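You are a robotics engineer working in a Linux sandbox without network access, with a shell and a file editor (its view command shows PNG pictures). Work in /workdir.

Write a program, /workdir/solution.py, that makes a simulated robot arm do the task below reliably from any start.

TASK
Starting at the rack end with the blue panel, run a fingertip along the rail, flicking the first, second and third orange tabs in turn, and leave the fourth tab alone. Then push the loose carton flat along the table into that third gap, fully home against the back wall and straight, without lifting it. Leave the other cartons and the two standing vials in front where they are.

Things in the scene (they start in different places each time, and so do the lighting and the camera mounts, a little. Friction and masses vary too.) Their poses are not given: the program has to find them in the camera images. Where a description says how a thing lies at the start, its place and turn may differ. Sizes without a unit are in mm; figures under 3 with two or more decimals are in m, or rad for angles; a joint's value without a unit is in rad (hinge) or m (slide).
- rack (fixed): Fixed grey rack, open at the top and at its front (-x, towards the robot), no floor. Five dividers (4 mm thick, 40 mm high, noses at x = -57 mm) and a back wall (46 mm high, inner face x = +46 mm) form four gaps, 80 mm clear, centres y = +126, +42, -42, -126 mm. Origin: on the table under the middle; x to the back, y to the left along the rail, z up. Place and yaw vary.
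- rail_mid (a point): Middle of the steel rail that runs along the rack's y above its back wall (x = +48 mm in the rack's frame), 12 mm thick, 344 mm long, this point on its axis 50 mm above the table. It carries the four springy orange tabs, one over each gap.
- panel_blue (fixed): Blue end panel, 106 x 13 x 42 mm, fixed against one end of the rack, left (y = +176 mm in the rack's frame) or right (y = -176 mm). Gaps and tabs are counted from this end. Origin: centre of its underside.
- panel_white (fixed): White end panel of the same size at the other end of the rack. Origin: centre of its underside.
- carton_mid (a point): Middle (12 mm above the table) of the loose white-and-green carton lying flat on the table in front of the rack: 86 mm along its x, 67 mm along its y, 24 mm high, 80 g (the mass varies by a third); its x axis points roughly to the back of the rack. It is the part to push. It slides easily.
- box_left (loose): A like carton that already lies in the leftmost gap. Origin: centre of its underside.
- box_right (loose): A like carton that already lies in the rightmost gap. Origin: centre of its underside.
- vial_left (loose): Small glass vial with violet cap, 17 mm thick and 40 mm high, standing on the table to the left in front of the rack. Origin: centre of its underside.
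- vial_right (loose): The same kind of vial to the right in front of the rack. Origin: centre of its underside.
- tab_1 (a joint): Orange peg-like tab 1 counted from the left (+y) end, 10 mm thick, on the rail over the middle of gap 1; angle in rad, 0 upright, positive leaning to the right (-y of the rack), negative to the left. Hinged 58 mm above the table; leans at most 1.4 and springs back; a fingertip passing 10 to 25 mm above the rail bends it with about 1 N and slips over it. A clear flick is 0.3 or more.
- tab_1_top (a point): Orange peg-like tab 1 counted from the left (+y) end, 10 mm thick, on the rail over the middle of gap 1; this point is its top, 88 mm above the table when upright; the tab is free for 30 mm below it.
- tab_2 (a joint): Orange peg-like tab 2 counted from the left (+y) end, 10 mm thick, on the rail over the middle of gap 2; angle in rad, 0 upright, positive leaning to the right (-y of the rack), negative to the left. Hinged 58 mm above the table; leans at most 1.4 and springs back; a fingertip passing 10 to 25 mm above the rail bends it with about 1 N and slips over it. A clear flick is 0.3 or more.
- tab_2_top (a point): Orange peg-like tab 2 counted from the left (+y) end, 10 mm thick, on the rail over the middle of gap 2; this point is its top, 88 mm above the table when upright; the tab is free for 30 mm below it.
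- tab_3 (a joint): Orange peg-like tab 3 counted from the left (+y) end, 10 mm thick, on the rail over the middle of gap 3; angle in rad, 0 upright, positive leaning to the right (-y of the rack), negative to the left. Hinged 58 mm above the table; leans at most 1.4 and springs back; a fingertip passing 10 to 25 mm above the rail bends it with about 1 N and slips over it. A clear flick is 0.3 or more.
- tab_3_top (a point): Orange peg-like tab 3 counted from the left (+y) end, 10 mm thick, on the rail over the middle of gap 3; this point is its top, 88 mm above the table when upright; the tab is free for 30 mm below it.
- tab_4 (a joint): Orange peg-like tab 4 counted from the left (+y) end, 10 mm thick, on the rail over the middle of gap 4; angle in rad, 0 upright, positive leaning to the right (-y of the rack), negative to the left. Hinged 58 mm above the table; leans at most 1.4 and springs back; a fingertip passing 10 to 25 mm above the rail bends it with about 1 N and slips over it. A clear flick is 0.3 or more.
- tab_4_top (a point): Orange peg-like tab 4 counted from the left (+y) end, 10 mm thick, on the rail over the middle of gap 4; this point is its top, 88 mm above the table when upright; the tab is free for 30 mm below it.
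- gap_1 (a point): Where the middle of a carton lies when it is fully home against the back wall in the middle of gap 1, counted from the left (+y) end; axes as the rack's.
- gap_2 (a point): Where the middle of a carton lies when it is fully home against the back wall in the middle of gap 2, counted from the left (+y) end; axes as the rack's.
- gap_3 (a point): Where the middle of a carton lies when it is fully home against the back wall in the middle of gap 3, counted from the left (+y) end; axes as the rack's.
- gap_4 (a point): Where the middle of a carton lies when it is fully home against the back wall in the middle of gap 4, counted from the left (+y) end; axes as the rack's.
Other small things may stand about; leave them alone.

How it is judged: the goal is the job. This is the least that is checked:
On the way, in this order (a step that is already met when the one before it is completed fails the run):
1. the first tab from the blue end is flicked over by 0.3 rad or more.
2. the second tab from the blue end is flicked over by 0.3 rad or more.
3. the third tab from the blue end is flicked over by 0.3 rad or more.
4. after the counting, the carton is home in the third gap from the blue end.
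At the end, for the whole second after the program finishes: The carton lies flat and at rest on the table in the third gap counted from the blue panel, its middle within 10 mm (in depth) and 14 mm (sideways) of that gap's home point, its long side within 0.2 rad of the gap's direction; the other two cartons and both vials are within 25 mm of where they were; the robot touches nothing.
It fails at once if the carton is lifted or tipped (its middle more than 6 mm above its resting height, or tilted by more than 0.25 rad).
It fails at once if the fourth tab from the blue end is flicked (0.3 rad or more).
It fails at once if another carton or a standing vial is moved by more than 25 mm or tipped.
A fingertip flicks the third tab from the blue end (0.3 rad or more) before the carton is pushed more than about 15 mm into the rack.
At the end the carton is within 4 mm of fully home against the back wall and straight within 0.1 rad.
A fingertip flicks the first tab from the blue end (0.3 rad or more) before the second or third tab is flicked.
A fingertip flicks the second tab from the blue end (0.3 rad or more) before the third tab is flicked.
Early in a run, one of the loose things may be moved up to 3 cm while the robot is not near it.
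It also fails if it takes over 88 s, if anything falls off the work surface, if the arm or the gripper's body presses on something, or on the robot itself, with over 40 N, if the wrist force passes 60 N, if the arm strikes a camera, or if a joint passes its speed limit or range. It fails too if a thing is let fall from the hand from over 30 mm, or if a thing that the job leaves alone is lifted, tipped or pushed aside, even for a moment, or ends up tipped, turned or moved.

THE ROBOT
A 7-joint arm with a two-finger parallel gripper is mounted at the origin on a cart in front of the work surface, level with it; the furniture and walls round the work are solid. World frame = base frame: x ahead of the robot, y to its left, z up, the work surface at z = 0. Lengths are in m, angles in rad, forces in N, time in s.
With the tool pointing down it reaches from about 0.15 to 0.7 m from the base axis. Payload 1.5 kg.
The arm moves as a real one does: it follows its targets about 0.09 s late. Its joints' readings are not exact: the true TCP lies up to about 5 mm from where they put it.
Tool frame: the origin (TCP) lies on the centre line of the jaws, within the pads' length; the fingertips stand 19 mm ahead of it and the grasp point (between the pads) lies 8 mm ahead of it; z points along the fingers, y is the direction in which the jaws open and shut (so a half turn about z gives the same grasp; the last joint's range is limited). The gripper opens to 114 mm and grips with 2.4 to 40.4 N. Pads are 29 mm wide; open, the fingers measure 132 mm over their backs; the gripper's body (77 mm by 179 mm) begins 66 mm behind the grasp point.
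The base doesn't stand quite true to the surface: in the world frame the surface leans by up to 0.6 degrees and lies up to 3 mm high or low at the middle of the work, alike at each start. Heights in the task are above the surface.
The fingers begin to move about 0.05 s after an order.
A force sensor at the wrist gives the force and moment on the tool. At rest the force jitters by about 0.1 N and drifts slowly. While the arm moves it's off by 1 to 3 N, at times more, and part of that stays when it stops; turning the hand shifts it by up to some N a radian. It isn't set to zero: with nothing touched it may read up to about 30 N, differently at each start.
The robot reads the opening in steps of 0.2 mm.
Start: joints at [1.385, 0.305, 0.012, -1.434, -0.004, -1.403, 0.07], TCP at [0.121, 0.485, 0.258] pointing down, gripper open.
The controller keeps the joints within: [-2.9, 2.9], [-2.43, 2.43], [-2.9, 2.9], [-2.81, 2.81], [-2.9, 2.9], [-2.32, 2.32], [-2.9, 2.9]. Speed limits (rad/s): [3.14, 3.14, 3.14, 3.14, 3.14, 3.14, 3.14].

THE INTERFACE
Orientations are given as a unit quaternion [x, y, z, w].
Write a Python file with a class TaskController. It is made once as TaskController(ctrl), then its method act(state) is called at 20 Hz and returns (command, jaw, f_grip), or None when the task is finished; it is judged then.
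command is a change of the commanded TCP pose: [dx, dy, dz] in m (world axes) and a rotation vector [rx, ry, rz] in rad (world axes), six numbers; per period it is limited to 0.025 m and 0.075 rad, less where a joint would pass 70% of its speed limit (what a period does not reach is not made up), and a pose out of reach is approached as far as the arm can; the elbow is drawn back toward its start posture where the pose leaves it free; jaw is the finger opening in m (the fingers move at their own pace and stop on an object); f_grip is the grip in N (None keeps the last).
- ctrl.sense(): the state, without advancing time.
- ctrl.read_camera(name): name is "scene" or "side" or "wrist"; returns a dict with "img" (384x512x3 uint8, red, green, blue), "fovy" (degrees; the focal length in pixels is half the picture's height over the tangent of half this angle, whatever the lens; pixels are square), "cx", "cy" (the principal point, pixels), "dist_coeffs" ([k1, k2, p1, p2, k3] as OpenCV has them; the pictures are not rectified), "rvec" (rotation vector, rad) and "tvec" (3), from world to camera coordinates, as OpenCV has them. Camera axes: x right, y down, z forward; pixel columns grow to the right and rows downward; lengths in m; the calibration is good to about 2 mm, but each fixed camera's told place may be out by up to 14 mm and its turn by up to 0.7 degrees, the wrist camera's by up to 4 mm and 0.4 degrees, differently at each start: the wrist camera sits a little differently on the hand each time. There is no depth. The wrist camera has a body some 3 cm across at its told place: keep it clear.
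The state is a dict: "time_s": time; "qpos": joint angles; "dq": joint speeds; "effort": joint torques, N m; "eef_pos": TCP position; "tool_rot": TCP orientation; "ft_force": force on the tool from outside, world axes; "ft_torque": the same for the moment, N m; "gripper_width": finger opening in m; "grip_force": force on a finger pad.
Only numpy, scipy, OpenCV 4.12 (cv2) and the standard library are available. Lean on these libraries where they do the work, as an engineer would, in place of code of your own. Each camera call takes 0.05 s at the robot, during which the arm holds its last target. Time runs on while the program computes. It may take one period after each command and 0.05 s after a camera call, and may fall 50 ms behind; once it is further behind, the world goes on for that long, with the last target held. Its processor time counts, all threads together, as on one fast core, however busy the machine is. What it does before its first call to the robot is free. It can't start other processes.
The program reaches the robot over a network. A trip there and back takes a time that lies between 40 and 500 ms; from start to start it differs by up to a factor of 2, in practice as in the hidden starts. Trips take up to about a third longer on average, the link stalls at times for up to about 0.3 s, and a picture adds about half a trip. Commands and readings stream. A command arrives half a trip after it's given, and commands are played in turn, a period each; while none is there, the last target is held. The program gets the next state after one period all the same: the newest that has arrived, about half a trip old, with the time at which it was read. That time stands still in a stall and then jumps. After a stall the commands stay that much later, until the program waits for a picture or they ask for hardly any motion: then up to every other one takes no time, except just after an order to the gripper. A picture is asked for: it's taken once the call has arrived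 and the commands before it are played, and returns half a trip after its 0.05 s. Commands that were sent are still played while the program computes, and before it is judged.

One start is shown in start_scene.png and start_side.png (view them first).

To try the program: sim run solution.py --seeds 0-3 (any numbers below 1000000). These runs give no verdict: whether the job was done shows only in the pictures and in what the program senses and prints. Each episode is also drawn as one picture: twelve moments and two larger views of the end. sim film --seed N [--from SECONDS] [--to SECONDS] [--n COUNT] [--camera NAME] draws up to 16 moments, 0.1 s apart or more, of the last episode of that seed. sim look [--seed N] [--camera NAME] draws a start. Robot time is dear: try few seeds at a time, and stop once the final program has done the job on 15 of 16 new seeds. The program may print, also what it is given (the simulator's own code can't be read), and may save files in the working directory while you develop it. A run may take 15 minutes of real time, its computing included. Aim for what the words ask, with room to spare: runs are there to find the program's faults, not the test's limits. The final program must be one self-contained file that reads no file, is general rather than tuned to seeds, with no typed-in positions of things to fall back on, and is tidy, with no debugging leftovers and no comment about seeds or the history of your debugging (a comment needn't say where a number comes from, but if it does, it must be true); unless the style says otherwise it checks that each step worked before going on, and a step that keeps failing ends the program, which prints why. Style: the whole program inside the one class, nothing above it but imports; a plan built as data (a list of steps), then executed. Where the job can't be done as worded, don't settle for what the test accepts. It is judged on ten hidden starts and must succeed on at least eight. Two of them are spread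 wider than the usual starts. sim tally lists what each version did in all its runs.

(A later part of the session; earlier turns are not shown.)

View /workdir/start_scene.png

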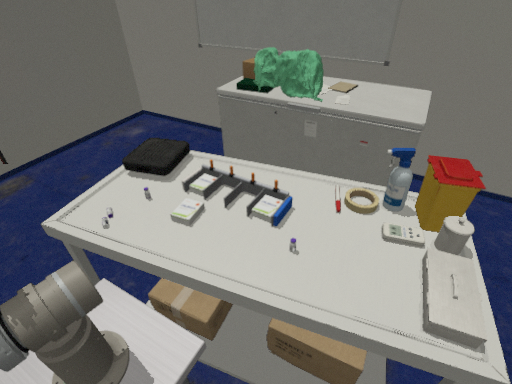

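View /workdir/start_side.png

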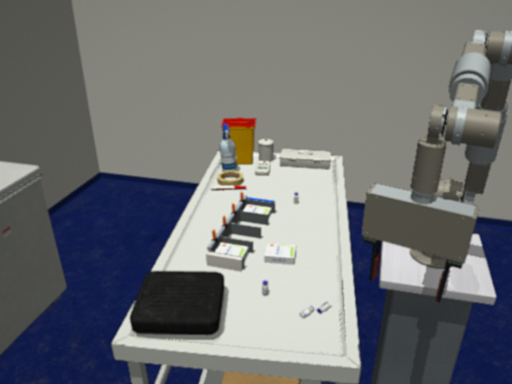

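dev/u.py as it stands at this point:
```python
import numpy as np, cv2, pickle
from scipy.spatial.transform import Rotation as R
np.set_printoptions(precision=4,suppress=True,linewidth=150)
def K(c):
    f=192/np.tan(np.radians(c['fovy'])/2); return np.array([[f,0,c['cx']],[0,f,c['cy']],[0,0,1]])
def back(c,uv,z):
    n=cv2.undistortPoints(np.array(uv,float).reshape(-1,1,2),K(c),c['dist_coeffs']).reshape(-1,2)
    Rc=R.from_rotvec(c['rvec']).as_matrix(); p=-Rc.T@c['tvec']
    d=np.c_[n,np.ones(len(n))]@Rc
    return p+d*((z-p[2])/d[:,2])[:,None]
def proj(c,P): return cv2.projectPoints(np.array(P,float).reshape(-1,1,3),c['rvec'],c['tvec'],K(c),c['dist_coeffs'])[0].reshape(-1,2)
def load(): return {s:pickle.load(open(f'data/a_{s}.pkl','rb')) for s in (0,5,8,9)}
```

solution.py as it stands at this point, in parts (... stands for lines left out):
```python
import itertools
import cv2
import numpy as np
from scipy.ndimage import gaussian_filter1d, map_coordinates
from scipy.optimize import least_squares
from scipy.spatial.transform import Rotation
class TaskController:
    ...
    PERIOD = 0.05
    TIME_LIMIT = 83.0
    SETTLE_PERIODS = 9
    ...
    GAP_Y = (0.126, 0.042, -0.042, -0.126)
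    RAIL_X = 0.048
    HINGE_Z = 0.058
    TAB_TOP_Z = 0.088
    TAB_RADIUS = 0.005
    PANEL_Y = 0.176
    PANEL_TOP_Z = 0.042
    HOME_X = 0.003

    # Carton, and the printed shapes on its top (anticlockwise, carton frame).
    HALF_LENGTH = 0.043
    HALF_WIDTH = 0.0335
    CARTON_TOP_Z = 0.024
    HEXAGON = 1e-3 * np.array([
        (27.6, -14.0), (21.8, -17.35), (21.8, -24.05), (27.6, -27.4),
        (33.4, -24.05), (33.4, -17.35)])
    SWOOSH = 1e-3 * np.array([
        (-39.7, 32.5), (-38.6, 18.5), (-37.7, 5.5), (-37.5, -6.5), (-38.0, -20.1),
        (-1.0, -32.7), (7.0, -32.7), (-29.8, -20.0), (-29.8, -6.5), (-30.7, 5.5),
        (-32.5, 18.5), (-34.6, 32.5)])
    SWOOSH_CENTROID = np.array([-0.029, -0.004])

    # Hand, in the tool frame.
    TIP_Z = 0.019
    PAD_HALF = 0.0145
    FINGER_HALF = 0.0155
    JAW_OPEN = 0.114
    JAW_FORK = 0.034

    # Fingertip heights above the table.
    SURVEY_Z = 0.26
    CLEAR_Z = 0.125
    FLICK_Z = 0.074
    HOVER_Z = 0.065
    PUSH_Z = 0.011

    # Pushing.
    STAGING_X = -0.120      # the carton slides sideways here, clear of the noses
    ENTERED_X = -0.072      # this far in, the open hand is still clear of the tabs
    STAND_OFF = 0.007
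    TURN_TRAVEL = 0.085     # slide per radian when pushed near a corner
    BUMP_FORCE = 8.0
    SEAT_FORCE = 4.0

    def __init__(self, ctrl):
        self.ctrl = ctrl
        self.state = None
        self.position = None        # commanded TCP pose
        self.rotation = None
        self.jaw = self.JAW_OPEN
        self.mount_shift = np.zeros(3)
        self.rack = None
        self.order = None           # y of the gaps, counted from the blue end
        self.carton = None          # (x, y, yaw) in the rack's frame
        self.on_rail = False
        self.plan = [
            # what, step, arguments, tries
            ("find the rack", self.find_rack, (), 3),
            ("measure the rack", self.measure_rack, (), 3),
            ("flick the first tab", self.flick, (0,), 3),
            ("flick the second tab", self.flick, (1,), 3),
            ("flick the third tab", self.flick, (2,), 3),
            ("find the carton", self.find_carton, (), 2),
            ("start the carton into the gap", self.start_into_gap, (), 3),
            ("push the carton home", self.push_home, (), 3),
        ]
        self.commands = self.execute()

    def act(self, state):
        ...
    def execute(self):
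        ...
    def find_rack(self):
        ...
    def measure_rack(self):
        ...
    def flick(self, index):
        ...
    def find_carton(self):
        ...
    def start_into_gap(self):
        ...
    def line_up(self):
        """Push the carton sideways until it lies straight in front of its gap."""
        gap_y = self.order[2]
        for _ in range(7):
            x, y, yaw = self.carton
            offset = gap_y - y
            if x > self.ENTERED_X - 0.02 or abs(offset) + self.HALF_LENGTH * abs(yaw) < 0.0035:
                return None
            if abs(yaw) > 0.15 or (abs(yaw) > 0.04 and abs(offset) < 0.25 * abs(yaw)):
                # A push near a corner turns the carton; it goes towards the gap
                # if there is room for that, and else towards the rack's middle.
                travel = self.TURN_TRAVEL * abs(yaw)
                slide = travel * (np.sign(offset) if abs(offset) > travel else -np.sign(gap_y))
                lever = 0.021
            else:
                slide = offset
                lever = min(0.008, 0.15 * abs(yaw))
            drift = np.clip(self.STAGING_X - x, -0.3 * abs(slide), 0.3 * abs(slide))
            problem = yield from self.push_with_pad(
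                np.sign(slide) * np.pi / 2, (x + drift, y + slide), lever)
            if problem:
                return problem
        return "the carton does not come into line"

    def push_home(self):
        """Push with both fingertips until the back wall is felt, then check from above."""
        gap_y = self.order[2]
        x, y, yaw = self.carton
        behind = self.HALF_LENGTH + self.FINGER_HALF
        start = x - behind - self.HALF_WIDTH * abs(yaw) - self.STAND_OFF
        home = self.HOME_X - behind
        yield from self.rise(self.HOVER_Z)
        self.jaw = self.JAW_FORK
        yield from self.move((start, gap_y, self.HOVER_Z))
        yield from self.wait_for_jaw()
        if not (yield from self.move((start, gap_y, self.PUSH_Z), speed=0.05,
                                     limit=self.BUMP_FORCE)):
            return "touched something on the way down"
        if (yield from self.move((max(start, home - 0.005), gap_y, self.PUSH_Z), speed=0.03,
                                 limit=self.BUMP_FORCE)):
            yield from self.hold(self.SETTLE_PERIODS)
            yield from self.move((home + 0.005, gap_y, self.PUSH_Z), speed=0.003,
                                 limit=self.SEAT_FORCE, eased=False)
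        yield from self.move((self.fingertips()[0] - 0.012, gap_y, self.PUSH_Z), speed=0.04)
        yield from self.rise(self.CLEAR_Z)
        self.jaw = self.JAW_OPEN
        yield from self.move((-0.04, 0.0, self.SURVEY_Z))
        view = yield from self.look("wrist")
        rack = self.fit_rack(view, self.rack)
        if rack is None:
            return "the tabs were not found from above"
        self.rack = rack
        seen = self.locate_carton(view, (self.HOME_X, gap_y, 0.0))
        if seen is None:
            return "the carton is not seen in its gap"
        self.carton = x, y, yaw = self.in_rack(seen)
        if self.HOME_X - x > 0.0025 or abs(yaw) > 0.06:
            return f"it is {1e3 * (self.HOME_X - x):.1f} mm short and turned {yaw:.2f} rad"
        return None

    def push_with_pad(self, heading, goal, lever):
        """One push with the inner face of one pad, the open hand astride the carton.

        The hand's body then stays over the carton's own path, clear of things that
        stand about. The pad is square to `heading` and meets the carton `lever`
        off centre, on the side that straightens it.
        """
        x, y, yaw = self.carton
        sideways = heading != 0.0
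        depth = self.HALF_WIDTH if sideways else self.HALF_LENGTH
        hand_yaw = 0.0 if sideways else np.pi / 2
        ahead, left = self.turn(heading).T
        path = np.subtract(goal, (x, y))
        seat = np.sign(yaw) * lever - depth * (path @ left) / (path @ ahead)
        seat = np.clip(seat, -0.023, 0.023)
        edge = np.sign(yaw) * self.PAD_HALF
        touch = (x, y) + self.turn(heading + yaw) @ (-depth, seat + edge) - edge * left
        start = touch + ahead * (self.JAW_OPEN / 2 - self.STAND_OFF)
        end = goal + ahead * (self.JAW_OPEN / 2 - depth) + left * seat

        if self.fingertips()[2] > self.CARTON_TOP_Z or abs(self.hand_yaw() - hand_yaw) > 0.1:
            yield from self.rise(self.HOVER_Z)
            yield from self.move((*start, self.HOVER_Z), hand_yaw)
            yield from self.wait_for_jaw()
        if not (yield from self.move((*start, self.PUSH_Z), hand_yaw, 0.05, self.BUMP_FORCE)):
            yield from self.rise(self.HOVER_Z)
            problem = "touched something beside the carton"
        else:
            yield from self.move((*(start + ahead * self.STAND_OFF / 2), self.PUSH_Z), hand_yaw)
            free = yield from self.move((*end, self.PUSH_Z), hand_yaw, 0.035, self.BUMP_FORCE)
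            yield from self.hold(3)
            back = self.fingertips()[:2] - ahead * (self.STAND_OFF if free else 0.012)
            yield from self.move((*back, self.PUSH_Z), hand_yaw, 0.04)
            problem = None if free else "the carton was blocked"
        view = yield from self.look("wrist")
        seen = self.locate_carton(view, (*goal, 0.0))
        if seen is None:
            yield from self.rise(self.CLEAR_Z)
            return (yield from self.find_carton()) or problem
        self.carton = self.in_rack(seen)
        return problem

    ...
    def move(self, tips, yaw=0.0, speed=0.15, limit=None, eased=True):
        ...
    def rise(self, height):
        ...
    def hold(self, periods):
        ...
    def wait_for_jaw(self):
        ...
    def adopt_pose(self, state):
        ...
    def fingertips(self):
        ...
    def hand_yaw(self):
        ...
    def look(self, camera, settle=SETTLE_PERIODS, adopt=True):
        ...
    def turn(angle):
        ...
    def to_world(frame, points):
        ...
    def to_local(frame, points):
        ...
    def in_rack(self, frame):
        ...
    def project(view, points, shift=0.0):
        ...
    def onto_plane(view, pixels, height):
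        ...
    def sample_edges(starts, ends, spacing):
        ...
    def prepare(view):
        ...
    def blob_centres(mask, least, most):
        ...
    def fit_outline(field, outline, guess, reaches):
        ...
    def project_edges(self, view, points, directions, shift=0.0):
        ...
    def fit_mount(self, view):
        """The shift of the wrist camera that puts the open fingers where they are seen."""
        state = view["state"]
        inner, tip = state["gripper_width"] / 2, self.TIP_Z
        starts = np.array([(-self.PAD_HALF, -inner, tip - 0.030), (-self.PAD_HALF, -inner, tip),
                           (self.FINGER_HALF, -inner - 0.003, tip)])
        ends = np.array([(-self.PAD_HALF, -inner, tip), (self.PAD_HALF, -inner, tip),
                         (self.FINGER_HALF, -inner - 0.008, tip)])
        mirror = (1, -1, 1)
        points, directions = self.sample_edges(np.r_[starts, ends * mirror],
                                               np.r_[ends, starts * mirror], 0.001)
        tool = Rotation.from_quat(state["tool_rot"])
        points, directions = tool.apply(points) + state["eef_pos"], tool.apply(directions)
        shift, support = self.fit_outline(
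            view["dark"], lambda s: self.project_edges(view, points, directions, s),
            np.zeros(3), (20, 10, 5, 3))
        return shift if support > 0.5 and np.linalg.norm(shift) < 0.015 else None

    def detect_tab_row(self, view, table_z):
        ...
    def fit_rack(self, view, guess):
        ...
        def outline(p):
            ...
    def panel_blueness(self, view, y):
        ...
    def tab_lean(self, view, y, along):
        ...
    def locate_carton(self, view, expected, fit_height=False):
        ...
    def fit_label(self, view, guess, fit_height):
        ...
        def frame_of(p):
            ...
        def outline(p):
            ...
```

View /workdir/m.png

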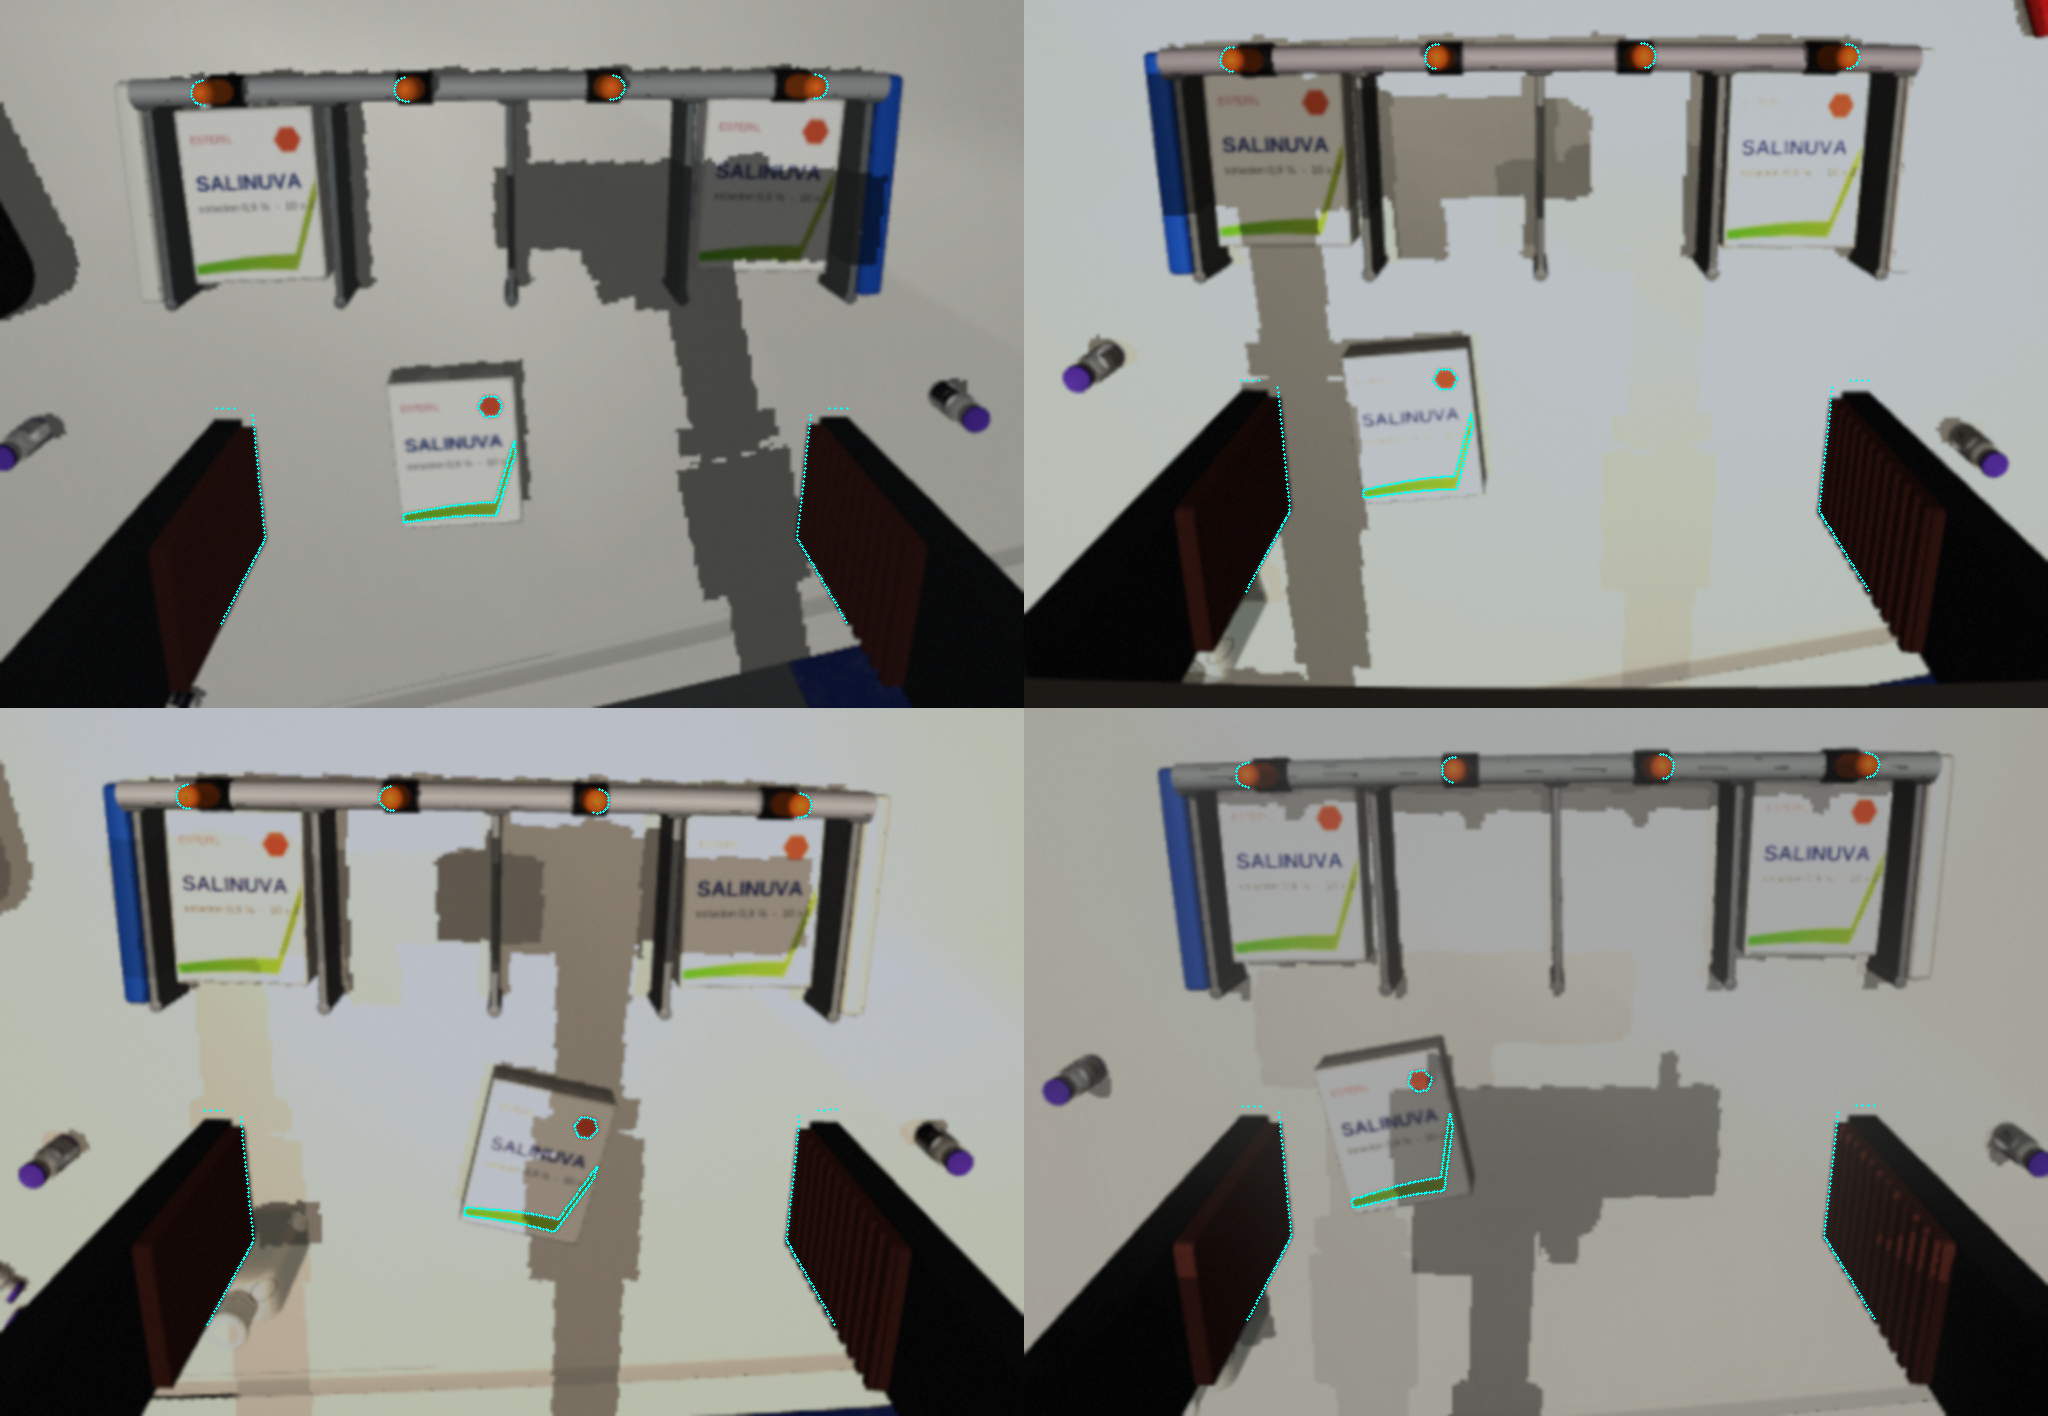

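```bash
cd /workdir; cat > dev/t2.py <<'E'
import sys; sys.path.insert(0,'.')
from u import *
from solution import TaskController as T
D=load(); t=T(None)
for s in D:
    v=t.prepare(dict(D[s][2])); v['state']=v['st']; sh=t.fit_mount(v); v['tvec']=v['tvec']+sh
    t.rack=t.fit_rack(v,t.detect_tab_row(v,0))
    for i in (4,5):
        v=t.prepare(dict(D[s][i])); v['state']=v['st']; v['tvec']=v['tvec']+t.fit_mount(v)
        g=t.locate_carton(v,None,0)
        shapes=[np.c_[x,np.full(len(x),.024)] for x in (t.HEXAGON,t.SWOOSH)]
        P,Dr=t.sample_edges(np.vstack(shapes),np.vstack([np.roll(x,-1,0) for x in shapes]),.0015)
        def ol(p):
            f=np.r_[p[:2],g[2],p[2]]
            return t.project_edges(v,t.to_world(f,P*[p[3],p[4],1]),t.to_world(f,Dr)-f[:3])
        print(s,i,t.fit_outline(v['warm'],ol,np.r_[g[[0,1,3]],1,1],(6,3,3)))
    # finger depth from pad edges at two openings
    for i in (5,6):
        v=t.prepare(dict(D[s][i])); v['state']=v['st']; print('  mount at',v['st']['gripper_width'],t.fit_mount(v))
v=t.prepare(dict(D[8][2])); print('bottle top',t.onto_plane(v,[(231/2,(1330-708+60)/2)],.097),'base',t.onto_plane(v,[(297/2,(1222-708+60)/2)],0))
E
python3 dev/t2.py
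cat > dev/mk.py <<'E'
import sys
src=open('solution.py').read()
open(sys.argv[2],'w').write(src.replace('class TaskController','class Base')+'\n\n'+open(sys.argv[1]).read())
E
cat > dev/touch.py <<'E'
class TaskController(Base):
    def __init__(s,c):
        super().__init__(c); s.plan=s.plan[:2]+[('touch',s.touch,(),1)]
    def touch(s):
        np.set_printoptions(precision=4,suppress=True)
        print(s.rack,s.mount_shift); s.jaw=0.0
        yield from s.move((-.03,.042,.06)); yield from s.wait_for_jaw(); yield from s.look('wrist')
        yield from s.move((-.03,.042,.007),speed=.04); yield from s.hold(10); f0=s.state['ft_force'].copy()
        for k in range(24):
            yield from s.move((-.03,.042,.007-.0006*k)); yield from s.hold(2)
            f=s.state['ft_force']-f0
            print(round(s.fingertips()[2]*1e3,1),round((s.state['eef_pos'][2]-.019-s.rack[2])*1e3,2),f.round(1))
            if abs(f[2])>9: break
        yield from s.rise(.08)
E
python3 dev/mk.py dev/touch.py dev/run_touch.py; sim run dev/run_touch.py --seeds 5
```

```text
0 4 (array([ 0.4243,  0.1168, -0.0617,  0.9767,  0.9641]), np.float64(0.9735099337748344))
0 5 (array([ 0.4247,  0.1159, -0.0628,  0.975 ,  0.9598]), np.float64(0.9801324503311258))
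  mount at 0.114042 [ 0.0014  0.0009 -0.0029]
  mount at 0.046487 None
5 4 (array([0.4702, 0.0533, 0.0252, 0.9758, 0.9596]), np.float64(0.9933774834437086))
5 5 (array([0.4703, 0.0523, 0.0258, 0.9722, 0.9501]), np.float64(0.8741721854304636))
  mount at 0.114042 [ 0.001  -0.0046 -0.0019]
  mount at 0.045571 None
8 4 (array([ 0.427 ,  0.0296, -0.1479,  0.9794,  0.9638]), np.float64(0.9801324503311258))
8 5 (array([ 0.4273,  0.0297, -0.1478,  0.9758,  0.9618]), np.float64(0.9801324503311258))
  mount at 0.114042 [-0.0012 -0.0004 -0.0035]
  mount at 0.044655 None
9 4 (array([0.483 , 0.0779, 0.2362, 0.9762, 0.9618]), np.float64(0.9933774834437086))
9 5 (array([0.4828, 0.0775, 0.2374, 0.9727, 0.9589]), np.float64(0.9470198675496688))
  mount at 0.114042 [ 0.0017 -0.0013 -0.0035]
  mount at 0.045571 None
bottle top [[0.3593 0.1729 0.097 ]] base [[0.365  0.1637 0.    ]]
seed 5: ran (15.22 s)
  peaks (forces smoothed over 0.04 s; joint_speed as a share of its limit): {'wrist_N': 10.72, 'joint_speed': 0.27}
  printed:
    [ 0.6081 -0.0211  0.0013 -0.0418] [ 0.0011 -0.0049 -0.0015]
    7.0 7.01 [-0.1  0.1  0. ]
    6.4 6.44 [0.1 0.2 0.2]
    5.8 6.35 [0.2 0.2 0.1]
    5.2 6.48 [-0.   0.1  0.1]
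    4.6 6.02 [0.2 0.3 0.1]
    4.0 5.59 [0.1 0.2 0.2]
    3.4 5.2 [0.1 0.2 0.1]
    2.8 4.84 [ 0.   0.1 -0.1]
    2.2 4.5 [0.  0.1 0. ]
    1.6 4.19 [0.  0.2 0.1]
    1.0 2.87 [ 0.1  0.2 -0. ]
    0.4 1.77 [-0.1  0.2  0.1]
    -0.2 1.42 [-0.   0.2  1. ]
    -0.8 1.38 [-0.2  0.5  3.4]
    -1.4 1.33 [-1.   0.3  7.4]
    -2.0 1.31 [-1.5  0.4  9. ]
    -2.6 1.29 [-2.   0.3 10.5]
    Done: three tabs flicked, carton home.
seed 5 drawn, picture: /workdir/pics/film_6_5.png
1 run
```

```bash
cd /workdir; python3 - <<'E'
import re,numpy as np
s=open('solution.py').read()
a=s.index('    HEXAGON ='); b=s.index('    # Hand, in the tool')
s=s[:a]+'''    HEXAGON = 1e-3 * np.array([
        (26.9, -13.5), (21.3, -16.7), (21.3, -23.1), (26.9, -26.4),
        (32.6, -23.1), (32.6, -16.7)])
    SWOOSH = 1e-3 * np.array([
        (-38.7, 31.3), (-37.7, 17.8), (-36.8, 5.3), (-36.6, -6.3), (-37.1, -19.3),
        (-1.0, -31.5), (6.8, -31.5), (-29.1, -19.2), (-29.1, -6.3), (-30.0, 5.3),
        (-31.7, 17.8), (-33.8, 31.3)])
    SWOOSH_CENTROID = np.array([-0.029, -0.004])

'''+s[b:]
s=s.replace('''    PAD_HALF = 0.0145
    FINGER_HALF = 0.0155
''','''    FINGER_HALF = 0.0145
    PAD_HALF = 0.0137
    PAD_END_Z = 0.0175
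''')
s=s.replace('''        inner, tip = state["gripper_width"] / 2, self.TIP_Z
        starts = np.array([(-self.PAD_HALF, -inner, tip - 0.030), (-self.PAD_HALF, -inner, tip),
                           (self.FINGER_HALF, -inner - 0.003, tip)])
        ends = np.array([(-self.PAD_HALF, -inner, tip), (self.PAD_HALF, -inner, tip),
                         (self.FINGER_HALF, -inner - 0.008, tip)])
''','''        y, z = -state["gripper_width"] / 2, self.PAD_END_Z
        # The pad's far edge and end, and the near edge of the fingertip.
        starts = np.array([(-self.PAD_HALF, y, z - 0.030), (-self.PAD_HALF, y, z),
                           (self.FINGER_HALF, y - 0.003, self.TIP_Z)])
        ends = np.array([(-self.PAD_HALF, y, z), (self.PAD_HALF, y, z),
                         (self.FINGER_HALF, y - 0.008, self.TIP_Z)])
''')
s=s.replace("STAGING_X = -0.120","STAGING_X = -0.114")
s=s.replace("drift = np.clip(self.STAGING_X - x, -0.3 * abs(slide), 0.3 * abs(slide))","staging = self.STAGING_X - self.HALF_WIDTH * abs(yaw)\n            drift = np.clip(staging - x, -0.3 * abs(slide), 0.3 * abs(slide))")
open('solution.py','w').write(s)
E
python3 dev/t1.py | head -24
cat > dev/log.py <<'E'
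import pickle,time
class TaskController(Base):
    def __init__(s,c):
        super().__init__(c); s.views=[]; s.sup=0; s.id=int(time.time()*1000); np.set_printoptions(precision=3,suppress=True,linewidth=200)
    def P(s,*a): print(f"{s.state['time_s']:5.1f}",*a)
    def act(s,st):
        r=super().act(st)
        if r is None: pickle.dump(s.views,open(f'data/r_{s.id}.pkl','wb'))
        return r
    def look(s,*a,**k):
        v=yield from super().look(*a,**k)
        s.views.append({k:v[k] for k in ('img','fovy','cx','cy','dist_coeffs','rvec','tvec','state')}|{'rack':None if s.rack is None else s.rack.copy()})
        return v
    def fit_outline(s,*a):
        p,u=Base.fit_outline(*a); s.sup=round(float(u),2); return p,u
    def fit_mount(s,v):
        r=super().fit_mount(v); s.P('mount',None if r is None else r*1e3,s.sup); return r
    def fit_rack(s,*a):
        r=super().fit_rack(*a); s.P('rack',None if r is None else (r*1e3).round(1),s.sup); return r
    def tab_lean(s,*a):
        r=super().tab_lean(*a); s.P('lean',round(r,2)); return r
    def locate_carton(s,*a,**k):
        r=super().locate_carton(*a,**k); s.P('  carton',None if r is None else (s.in_rack(r)*1e3).round(1),None if r is None else round((r[2]-s.rack[2])*1e3,1),s.sup,'gap',s.order[2]); return r
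    def push_with_pad(s,h,g,l):
        s.P('push',round(h,2),(np.array(g)*1e3).round(1),round(l,3)); return (yield from super().push_with_pad(h,g,l))
    def move(s,tips,yaw=0.0,speed=.15,limit=None,eased=True):
        r=yield from super().move(tips,yaw,speed,limit,eased)
        if not r or not eased: s.P('force stop' if not r else 'NO CONTACT',(s.fingertips()*1e3).round(1),(s.to_local(s.rack,s.state['eef_pos']-(0,0,.019))*1e3).round(1))
        return r
E
cat > go.sh <<'E'
python3 dev/mk.py dev/log.py dev/run_log.py
for s in "$@"; do sim run dev/run_log.py --seeds $s; mv data/r_1???????????*.pkl data/s_$s.pkl; done
E
bash go.sh 8 9
```

```text
seed 0 [array([ 0.5518,  0.1071,  0.    , -0.1133]), array([ 0.5745,  0.0663,  0.    , -0.1241])]
2  mount [ 1.4595  1.59   -0.8693] 0.89 0.022
   rack [ 0.564   0.0716  0.     -0.1017] [ 0.564   0.0715  0.0021 -0.1017] 0.92 0.007
   blue -0.041265726 0.7294777
   carton [ 0.425   0.1164  0.0021 -0.0606] [-0.1429  0.0306  0.0411] 0.97 0.012
   carton [ 0.4252  0.1164  0.0024 -0.0606] [-0.1427  0.0306  0.0411] 0.97 0.013
   box [-0.0032  0.1273  0.0143] 0.99
   box [-0.0006 -0.1273 -0.0379] 0.97
3  mount [ 1.2405  1.5054 -1.5675] 0.93 0.02
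   rack [ 0.564   0.0707  0.     -0.1017] [ 0.5641  0.0706  0.0017 -0.1013] 0.88 0.007
   carton [ 0.4256  0.1155  0.0021 -0.0613] [-0.1422  0.0297  0.0403] 0.99 0.011
   carton [ 0.4253  0.1155  0.0016 -0.0616] [-0.1424  0.0297  0.0401] 0.98 0.015
4  mount [ 1.8705  1.2113 -0.7604] 0.93 0.018
   carton [ 0.4251  0.1167  0.0021 -0.0615] [-0.1427  0.0309  0.0401] 0.99 0.012
   carton [ 0.4252  0.1167  0.0022 -0.0617] [-0.1426  0.0309  0.04  ] 0.98 0.013
5  mount [ 1.3951  1.3373 -1.2864] 0.93 0.019
   carton [ 0.4256  0.1158  0.0021 -0.0627] [-0.1421  0.0301  0.039 ] 0.98 0.011
   carton [ 0.4254  0.1159  0.0015 -0.062 ] [-0.1424  0.0301  0.0397] 0.98 0.012
seed 5 [array([ 0.6138, -0.0249,  0.    , -0.0244]), array([ 0.6099, -0.025 ,  0.    , -0.0341])]
2  mount [ 1.1668 -3.9739  0.552 ] 0.91 0.019
   rack [ 0.6094 -0.0212  0.     -0.0413] [ 0.6095 -0.021   0.003  -0.0415] 0.92 0.008
   blue 0.7250931 0.048337486
   carton [0.4713 0.0528 0.003  0.0248] [-0.1411  0.0681  0.0663] 0.99 0.012
   carton [0.4713 0.0528 0.0031 0.0243] [-0.1411  0.0681  0.0658] 0.99 0.015
seed 8: ran (48.26 s)
  peaks (forces smoothed over 0.04 s; joint_speed as a share of its limit): {'wrist_N': 6.99, 'joint_speed': 0.37}
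  printed:
      3.5 mount [-1.219 -0.101 -1.382] 0.92
      3.5 rack [567.9  63.8   1.3  78.6] 0.92
      7.8 lean 0.83
     10.3 lean 0.84
     12.8 lean 0.85
     16.5   carton [-143.   -24.  -225.9] 0.0 0.98 gap -0.042
     18.5   carton [-142.2  -23.  -225.5] 0.4 0.98 gap -0.042
     18.5 push 1.57 [-137.2   -4.8] 0.021
     22.8   carton [-138.4   -4.4   43.3] 0.0 0.86 gap -0.042
     22.8 push -1.57 [-127.2  -42. ] 0.006
     26.4   carton [-128.3  -41.8  -17.5] 0.0 0.95 gap -0.042
     26.4 push 0.0 [-72. -42.] 0.0
     33.5   carton [-71.9 -43.7 -17.2] 0.0 0.95 gap -0.042
     43.5 force stop [-50.6 -42.   11. ] [-52.9 -42.2  11. ]
     46.9 rack [568.1  63.6   1.5  79. ] 0.9
     46.9   carton [  3.3 -42.4  -9.6] 0.0 0.97 gap -0.042
    Done: three tabs flicked, carton home.
seed 8 drawn, picture: /workdir/pics/film_7_8.png
1 run
seed 9: ran (49.75 s)
  peaks (forces smoothed over 0.04 s; joint_speed as a share of its limit): {'wrist_N': 7.53, 'joint_speed': 0.36}
  printed:
      3.7 mount [ 1.738 -1.119 -1.25 ] 0.92
      3.7 rack [626.2   0.9   3.9  79.1] 1.0
      7.9 lean 0.74
     10.4 lean 0.78
     12.9 lean 0.81
     16.6   carton [-135.3   86.9  157. ] 0.0 0.97 gap -0.042
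     18.6   carton [-135.6   87.7  154.9] -0.9 0.98 gap -0.042
     18.6 push -1.57 [-131.3   73.6] 0.021
     22.6   carton [-132.6   73.8  -59.5] 0.0 0.92 gap -0.042
     22.6 push -1.57 [-116.  -42.] 0.008
     28.3   carton [-118.   -41.9  -11.8] 0.0 0.89 gap -0.042
     28.3 push 0.0 [-72. -42.] 0.0
     35.1   carton [-71.7 -43.5 -10.9] 0.0 0.92 gap -0.042
     45.0 force stop [-51.1 -42.   11. ] [-53.3 -42.   11.1]
     48.4 rack [626.1   0.8   3.6  79.7] 1.0
     48.4   carton [  3.7 -41.7 -10. ] 0.0 0.99 gap -0.042
    Done: three tabs flicked, carton home.
seed 9 drawn, picture: /workdir/pics/film_8_9.png
1 run
```

View /workdir/pics/film_7_8.png

```bash
cd /workdir; cat > dev/sheet.py <<'E'
import sys,pickle,cv2,numpy as np
ims=[v['img'][...,::-1] for v in pickle.load(open(f'data/s_{sys.argv[1]}.pkl','rb'))]
while len(ims)%4: ims.append(ims[0]*0)
cv2.imwrite('m.png',np.vstack([np.hstack(ims[i:i+4]) for i in range(0,len(ims),4)]))
E
python3 dev/sheet.py 8
```

View /workdir/m.png

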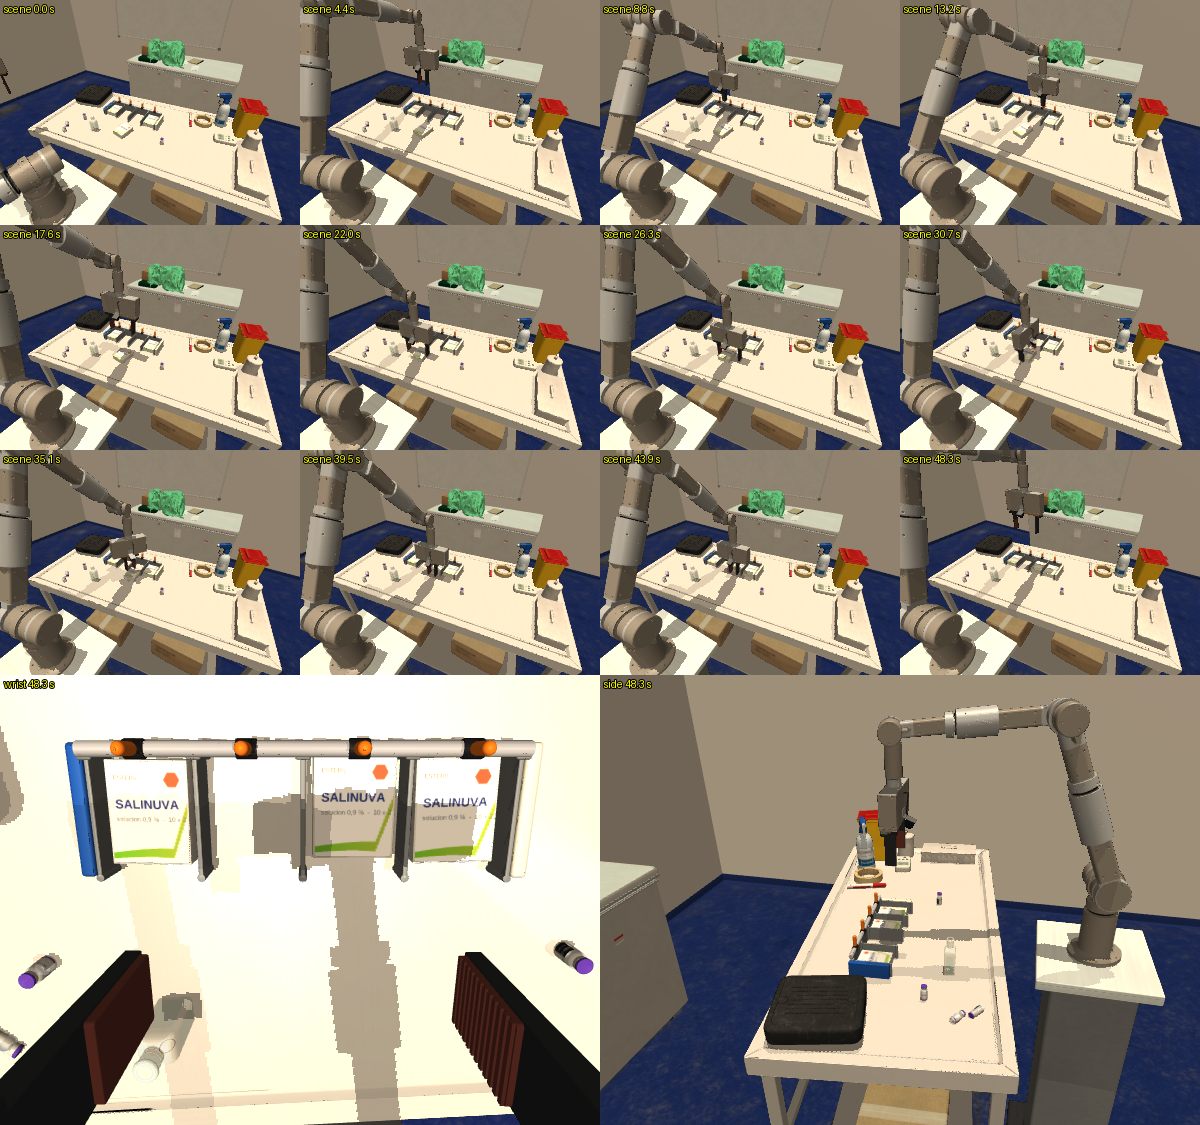

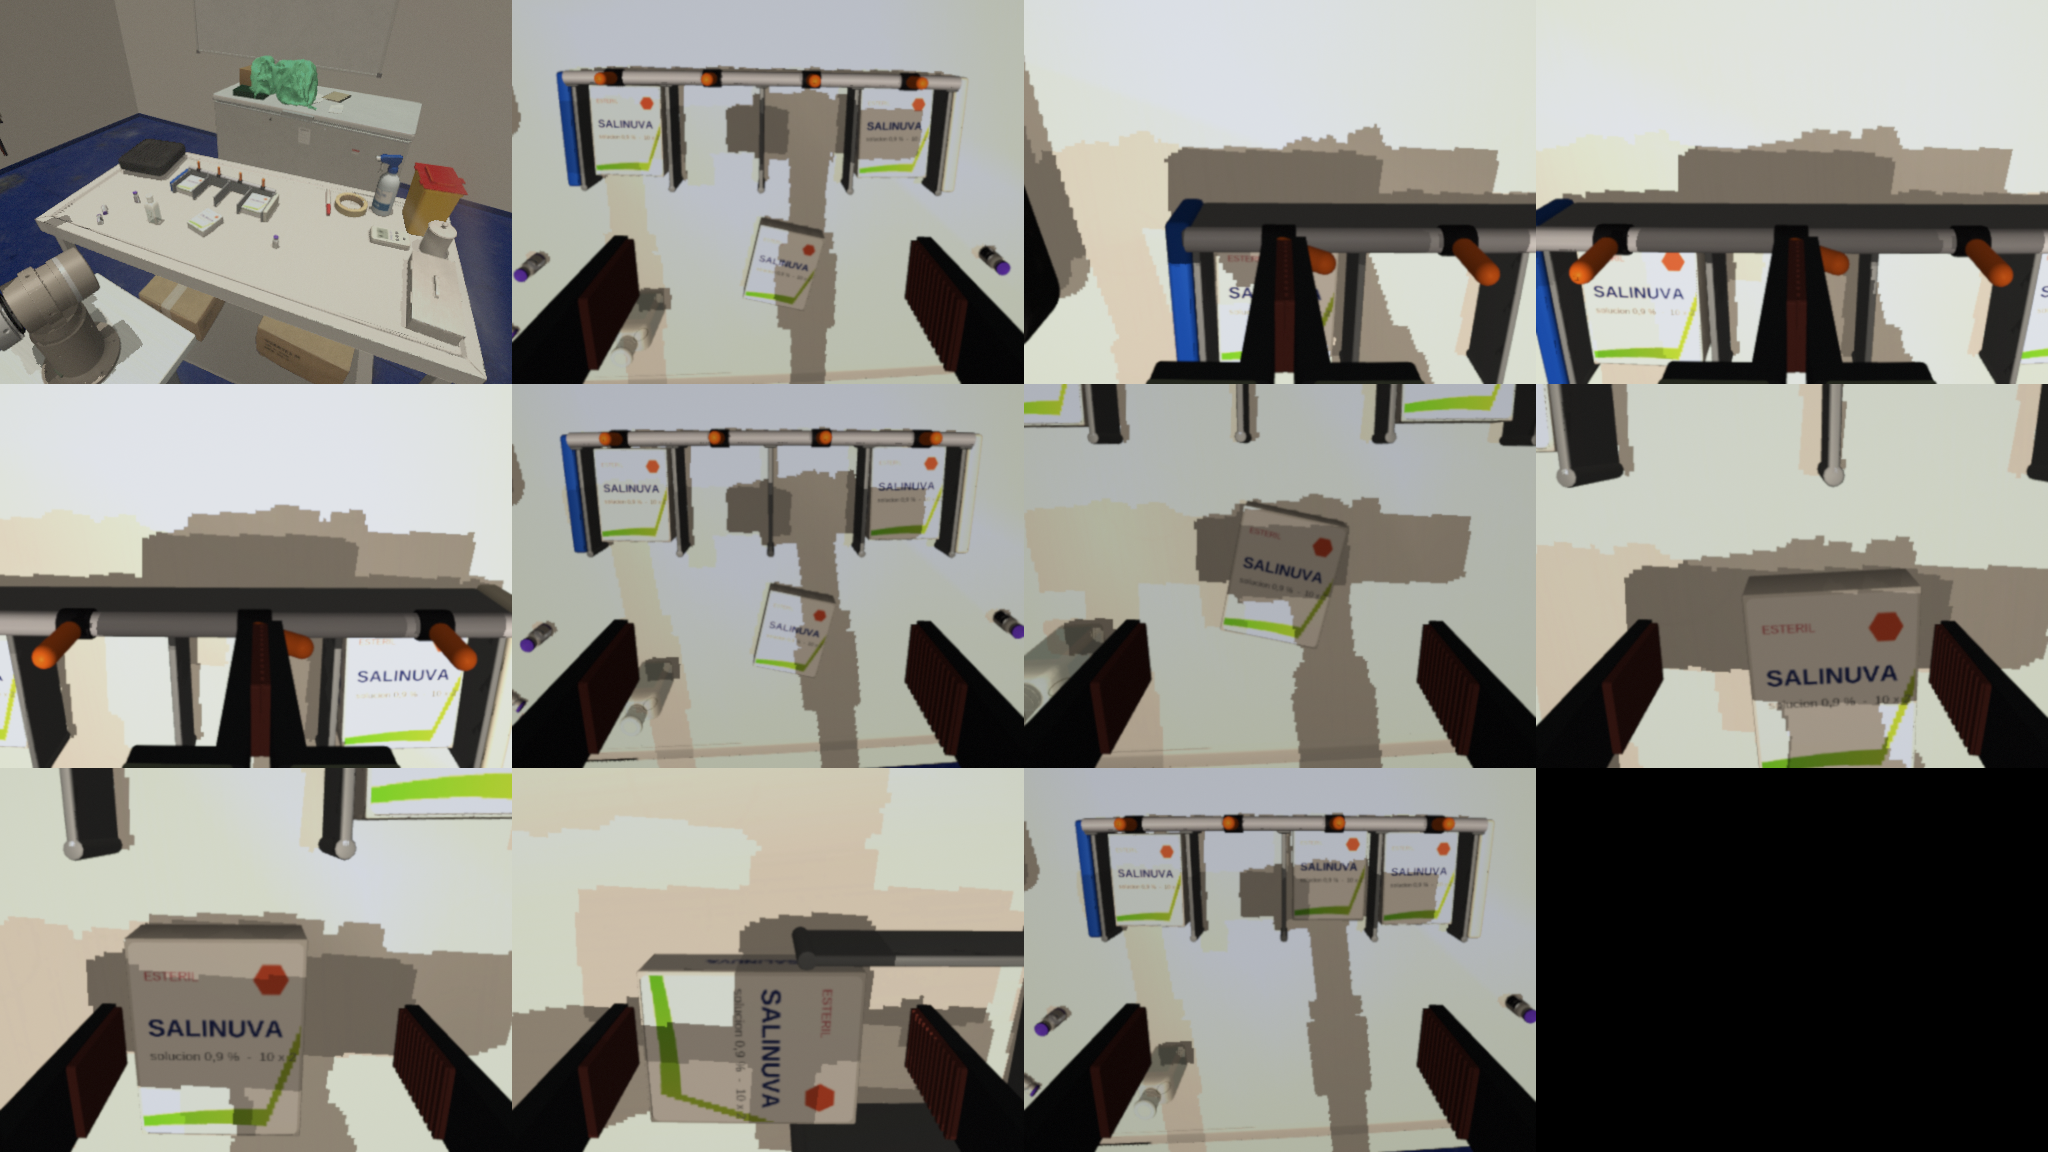

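```bash
cd /workdir; python3 - <<'E'
s=open('solution.py').read()
s=s.replace("TURN_TRAVEL = 0.085 ","TURN_TRAVEL = 0.065 ")
s=s.replace('''                # A push near a corner turns the carton; it goes towards the gap
                # if there is room for that, and else towards the rack's middle.
                travel = self.TURN_TRAVEL * abs(yaw)
                slide = travel * (np.sign(offset) if abs(offset) > travel else -np.sign(gap_y))
''','''                # A short push near a corner turns the carton. A corner on the rack's
                # side is used, unless that would take the hand out towards a vial.
                slide = -self.TURN_TRAVEL * yaw
                if slide * y > 0 and abs(y + slide) > 0.06:
                    slide = -slide
''')
s=s.replace('''            back = self.fingertips()[:2] - ahead * (self.STAND_OFF if free else 0.012)
''','''            if free:
                back = end - left * seat - ahead * self.STAND_OFF
            else:
                back = self.fingertips()[:2] - ahead * 0.012
''')
s=s.replace("(home + 0.005, gap_y, self.PUSH_Z), speed=0.003","(home + 0.008, gap_y, self.PUSH_Z), speed=0.003")
s=s.replace("max(start, home - 0.005)","max(start, home - 0.004)")
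s=s.replace('self.find_carton, (), 2)','self.find_carton, (), 3)')
open('solution.py','w').write(s)
s=open('dev/log.py').read()
s=s.replace('''    def P(s''','''        s.plan.append(('after',s.after,(),1))
    def after(s):
        yield from s.look('scene',settle=1)
    def P(s''')
open('dev/log.py','w').write(s)
E
cat > dev/t3.py <<'E'
import sys; sys.path.insert(0,'.')
from u import *
from solution import TaskController as T
c=load()[0][1]; t=T(None)
for i in [1,2,3,4]+list(range(6,63)):
    v=dict(c); v['img']=cv2.imread(f'pics/look_{i}.png')[...,::-1].copy(); v=t.prepare(v)
    print(i-2,t.detect_tab_row(v,0),len(t.blob_centres(v['orange'],5,900)),end=' | ' if i%3 else '\n')
E
python3 dev/t3.py; echo; bash go.sh 27 43 51 25
```

```text
-1 [ 0.5737  0.0654  0.     -0.1178] 6 | 0 [ 0.548  -0.0775  0.      0.0636] 7 | 1 [ 0.5574 -0.0136  0.     -0.1473] 6
2 [ 0.5946 -0.0257  0.     -0.0837] 6 | 4 [ 0.588  -0.0663  0.     -0.1595] 5
5 [ 0.5476 -0.0697  0.     -0.0436] 14 | 6 [ 0.5624  0.0612  0.     -0.037 ] 6 | 7 [ 0.5414  0.0227  0.     -0.0332] 5
8 [0.5232 0.0328 0.     0.0496] 6 | 9 [ 0.6014 -0.0093  0.      0.0483] 6 | 10 [ 0.5589 -0.0068  0.     -0.1287] 6
11 [ 0.5579  0.0096  0.     -0.1772] 6 | 12 None 5 | 13 [ 0.5527  0.0616  0.     -0.1274] 6
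14 [0.5107 0.0111 0.     0.0801] 6 | 15 [ 0.5981 -0.0067  0.     -0.157 ] 5 | 16 [ 0.5442 -0.1301  0.     -0.1032] 6
17 [ 0.6172 -0.0594  0.     -0.0831] 6 | 18 [ 0.5077 -0.0581  0.     -0.1167] 7 | 19 [ 0.5506 -0.0978  0.     -0.1865] 6
20 [0.5415 0.0142 0.     0.0201] 6 | 21 [ 0.5512 -0.0877  0.     -0.186 ] 6 | 22 [0.6121 0.0637 0.     0.0069] 6
23 [ 0.5691 -0.0902  0.     -0.1936] 7 | 24 [0.5477 0.0547 0.     0.0219] 6 | 25 [ 0.5484 -0.0543  0.     -0.0702] 9
26 [ 0.5984 -0.0469  0.      0.0392] 6 | 27 [ 0.6144  0.0993  0.     -0.1249] 5 | 28 [ 0.5901  0.0175  0.     -0.1124] 5
29 [ 0.5453 -0.0217  0.     -0.0691] 6 | 30 [ 0.515  -0.089   0.     -0.0397] 7 | 31 [ 0.628  -0.0117  0.     -0.1073] 6
32 [ 0.6125 -0.0487  0.     -0.0859] 5 | 33 [ 0.63   -0.0016  0.     -0.049 ] 5 | 34 [ 0.5752 -0.0376  0.     -0.0408] 7
35 [0.6448 0.0962 0.     0.1066] 16 | 36 [ 0.5636  0.0358  0.     -0.066 ] 14 | 37 [ 0.5469  0.0269  0.     -0.0475] 6
38 [ 0.5879  0.0487  0.     -0.0062] 6 | 39 [ 0.5888 -0.0625  0.     -0.1059] 7 | 40 [ 0.5808 -0.0843  0.     -0.1591] 7
41 [ 0.6108 -0.0051  0.      0.0276] 6 | 42 [ 0.6637  0.0636  0.     -0.0298] 6 | 43 [ 0.5214 -0.1071  0.      0.0072] 6
44 [ 0.5487 -0.0132  0.      0.0352] 5 | 45 [ 0.6505  0.025   0.     -0.0219] 7 | 46 [ 0.5066 -0.0905  0.     -0.0765] 8
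47 [ 0.5366 -0.1167  0.     -0.1113] 6 | 48 None 21 | 49 [ 0.5916 -0.0477  0.     -0.0393] 6
50 [0.556 0.068 0.    0.144] 5 | 51 [ 0.5008 -0.1376  0.     -0.1141] 10 | 52 [ 0.5881 -0.0682  0.     -0.1326] 7
53 [0.5293 0.0389 0.     0.0044] 7 | 54 [ 0.5592 -0.0528  0.     -0.0477] 7 | 55 [ 0.6323 -0.0046  0.     -0.1003] 6
56 [ 0.6026 -0.0224  0.      0.033 ] 7 | 57 [ 0.6415  0.0012  0.     -0.1027] 7 | 58 [ 0.6055  0.0903  0.     -0.1614] 6
59 [ 0.6029 -0.0137  0.     -0.0584] 7 | 60 [0.5597 0.0586 0.     0.0501] 6 | 
seed 27: ran (47.83 s)
  peaks (forces smoothed over 0.04 s; joint_speed as a share of its limit): {'wrist_N': 7.88, 'joint_speed': 0.38}
  printed:
      3.5 mount [ 2.638 -1.893  0.598] 0.92
      3.5 rack [602.   98.6   1.9 -28. ] 0.94
      7.8 lean 0.89
     10.3 lean 0.84
     12.8 lean 0.81
     16.4   carton [-135.1  -85.3  105.3] 0.0 0.99 gap 0.042
     18.5   carton [-135.6  -83.5  105.9] 0.1 0.99 gap 0.042
     18.5 push 1.57 [-117.5   42. ] 0.008
     25.9   carton [-115.9   42.1  -17.9] 0.0 0.95 gap 0.042
     25.9 push 0.0 [-72.  42.] 0.0
     32.6   carton [-71.6  40.   -7.9] 0.0 0.98 gap 0.042
     42.8 force stop [-49.4  42.   11. ] [-51.7  42.   11.1]
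     46.2 rack [602.   98.5   1.8 -27.3] 0.88
     46.2   carton [ 3.7 42.4 -8.7] 0.0 0.98 gap 0.042
    Done: three tabs flicked, carton home.
seed 27 drawn, picture: /workdir/pics/film_9_27.png
1 run
seed 43: ran (48.27 s)
  peaks (forces smoothed over 0.04 s; joint_speed as a share of its limit): {'wrist_N': 7.31, 'joint_speed': 0.39}
  printed:
      3.8 mount [ 0.123 -3.864 -2.134] 0.91
      3.8 rack [548.8 -69.    3.   90.9] 0.96
      8.0 lean 0.88
     10.5 lean 0.82
     13.0 lean 0.77
     16.7   carton [-134.    16.3  208.1] 0.0 0.97 gap 0.042
     18.6   carton [-134.6   16.9  207.8] -0.9 0.99 gap 0.042
     18.6 push -1.57 [-130.     2.8] 0.021
     22.8   carton [-133.6    1.5  -35.2] 0.0 0.94 gap 0.042
     22.8 push 1.57 [-121.4   42. ] 0.005
     26.5   carton [-122.3   42.3  -16.4] 0.0 0.95 gap 0.042
     26.5 push 0.0 [-72.  42.] 0.0
     33.4   carton [-71.8  40.5 -15.8] 0.0 0.96 gap 0.042
     43.3 force stop [-50.3  42.   11. ] [-52.5  41.9  11. ]
     46.7 rack [548.7 -69.2   2.8  91.9] 0.92
     46.7   carton [  3.8  42.1 -10.6] 0.0 0.99 gap 0.042
    Done: three tabs flicked, carton home.
seed 43 drawn, picture: /workdir/pics/film_10_43.png
1 run
seed 51: ran (47.31 s)
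  peaks (forces smoothed over 0.04 s; joint_speed as a share of its limit): {'wrist_N': 7.4, 'joint_speed': 0.37}
  printed:
      3.9 mount [-1.235 -3.153  2.112] 0.84
      3.9 rack [ 540.5 -110.6    2.9  -55.4] 0.98
      8.1 lean 0.81
     10.6 lean 0.81
     13.0 lean 0.85
     16.6   carton [-137.2  -49.  -189.8] 0.0 0.98 gap -0.042
     18.5   carton [-138.   -48.9 -188.4] -0.6 0.99 gap -0.042
     18.5 push 1.57 [-133.5  -36.7] 0.021
     22.6   carton [-135.3  -36.4   23.4] 0.0 0.95 gap -0.042
     22.6 push -1.57 [-133.6  -42. ] 0.004
     25.2   carton [-135.7  -40.7    2.1] 0.0 0.97 gap -0.042
     25.2 push 0.0 [-72. -42.] 0.0
     32.4   carton [-71.7 -43.4  -9.3] 0.0 0.95 gap -0.042
     42.4 force stop [-49.9 -42.   11. ] [-52.3 -42.   11. ]
     45.8 rack [ 540.7 -110.9    2.4  -53. ] 0.92
     45.8   carton [  3.7 -40.8 -10.5] 0.0 0.99 gap -0.042
    Done: three tabs flicked, carton home.
seed 51 drawn, picture: /workdir/pics/film_11_51.png
1 run
seed 25: ran (44.15 s)
  peaks (forces smoothed over 0.04 s; joint_speed as a share of its limit): {'wrist_N': 6.6, 'joint_speed': 0.38}
  printed:
      3.6 mount [-2.494  0.595 -0.497] 0.92
      3.6 rack [608.3   8.6   2.7 -17.4] 0.96
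      7.8 lean 0.84
     10.2 lean 0.78
     12.7 lean 0.75
     16.3   carton [-142.2   31.    -8.4] 0.0 0.97 gap 0.042
     18.2   carton [-142.3   31.1   -8.5] -0.7 0.98 gap 0.042
     18.2 push 1.57 [-138.9   42. ] 0.001
     22.1   carton [-137.6   42.2  -13.3] 0.0 0.96 gap 0.042
     22.1 push 0.0 [-72.  42.] 0.0
     29.3   carton [-71.8  40.2  -5.9] 0.0 0.93 gap 0.042
     39.2 force stop [-50.4  42.   11. ] [-52.5  42.   11. ]
     42.6 rack [608.4   8.3   2.6 -16.7] 0.88
     42.6   carton [ 3.6 43.2 -9.5] 0.0 0.99 gap 0.042
    Done: three tabs flicked, carton home.
seed 25 drawn, picture: /workdir/pics/film_12_25.png
1 run
```

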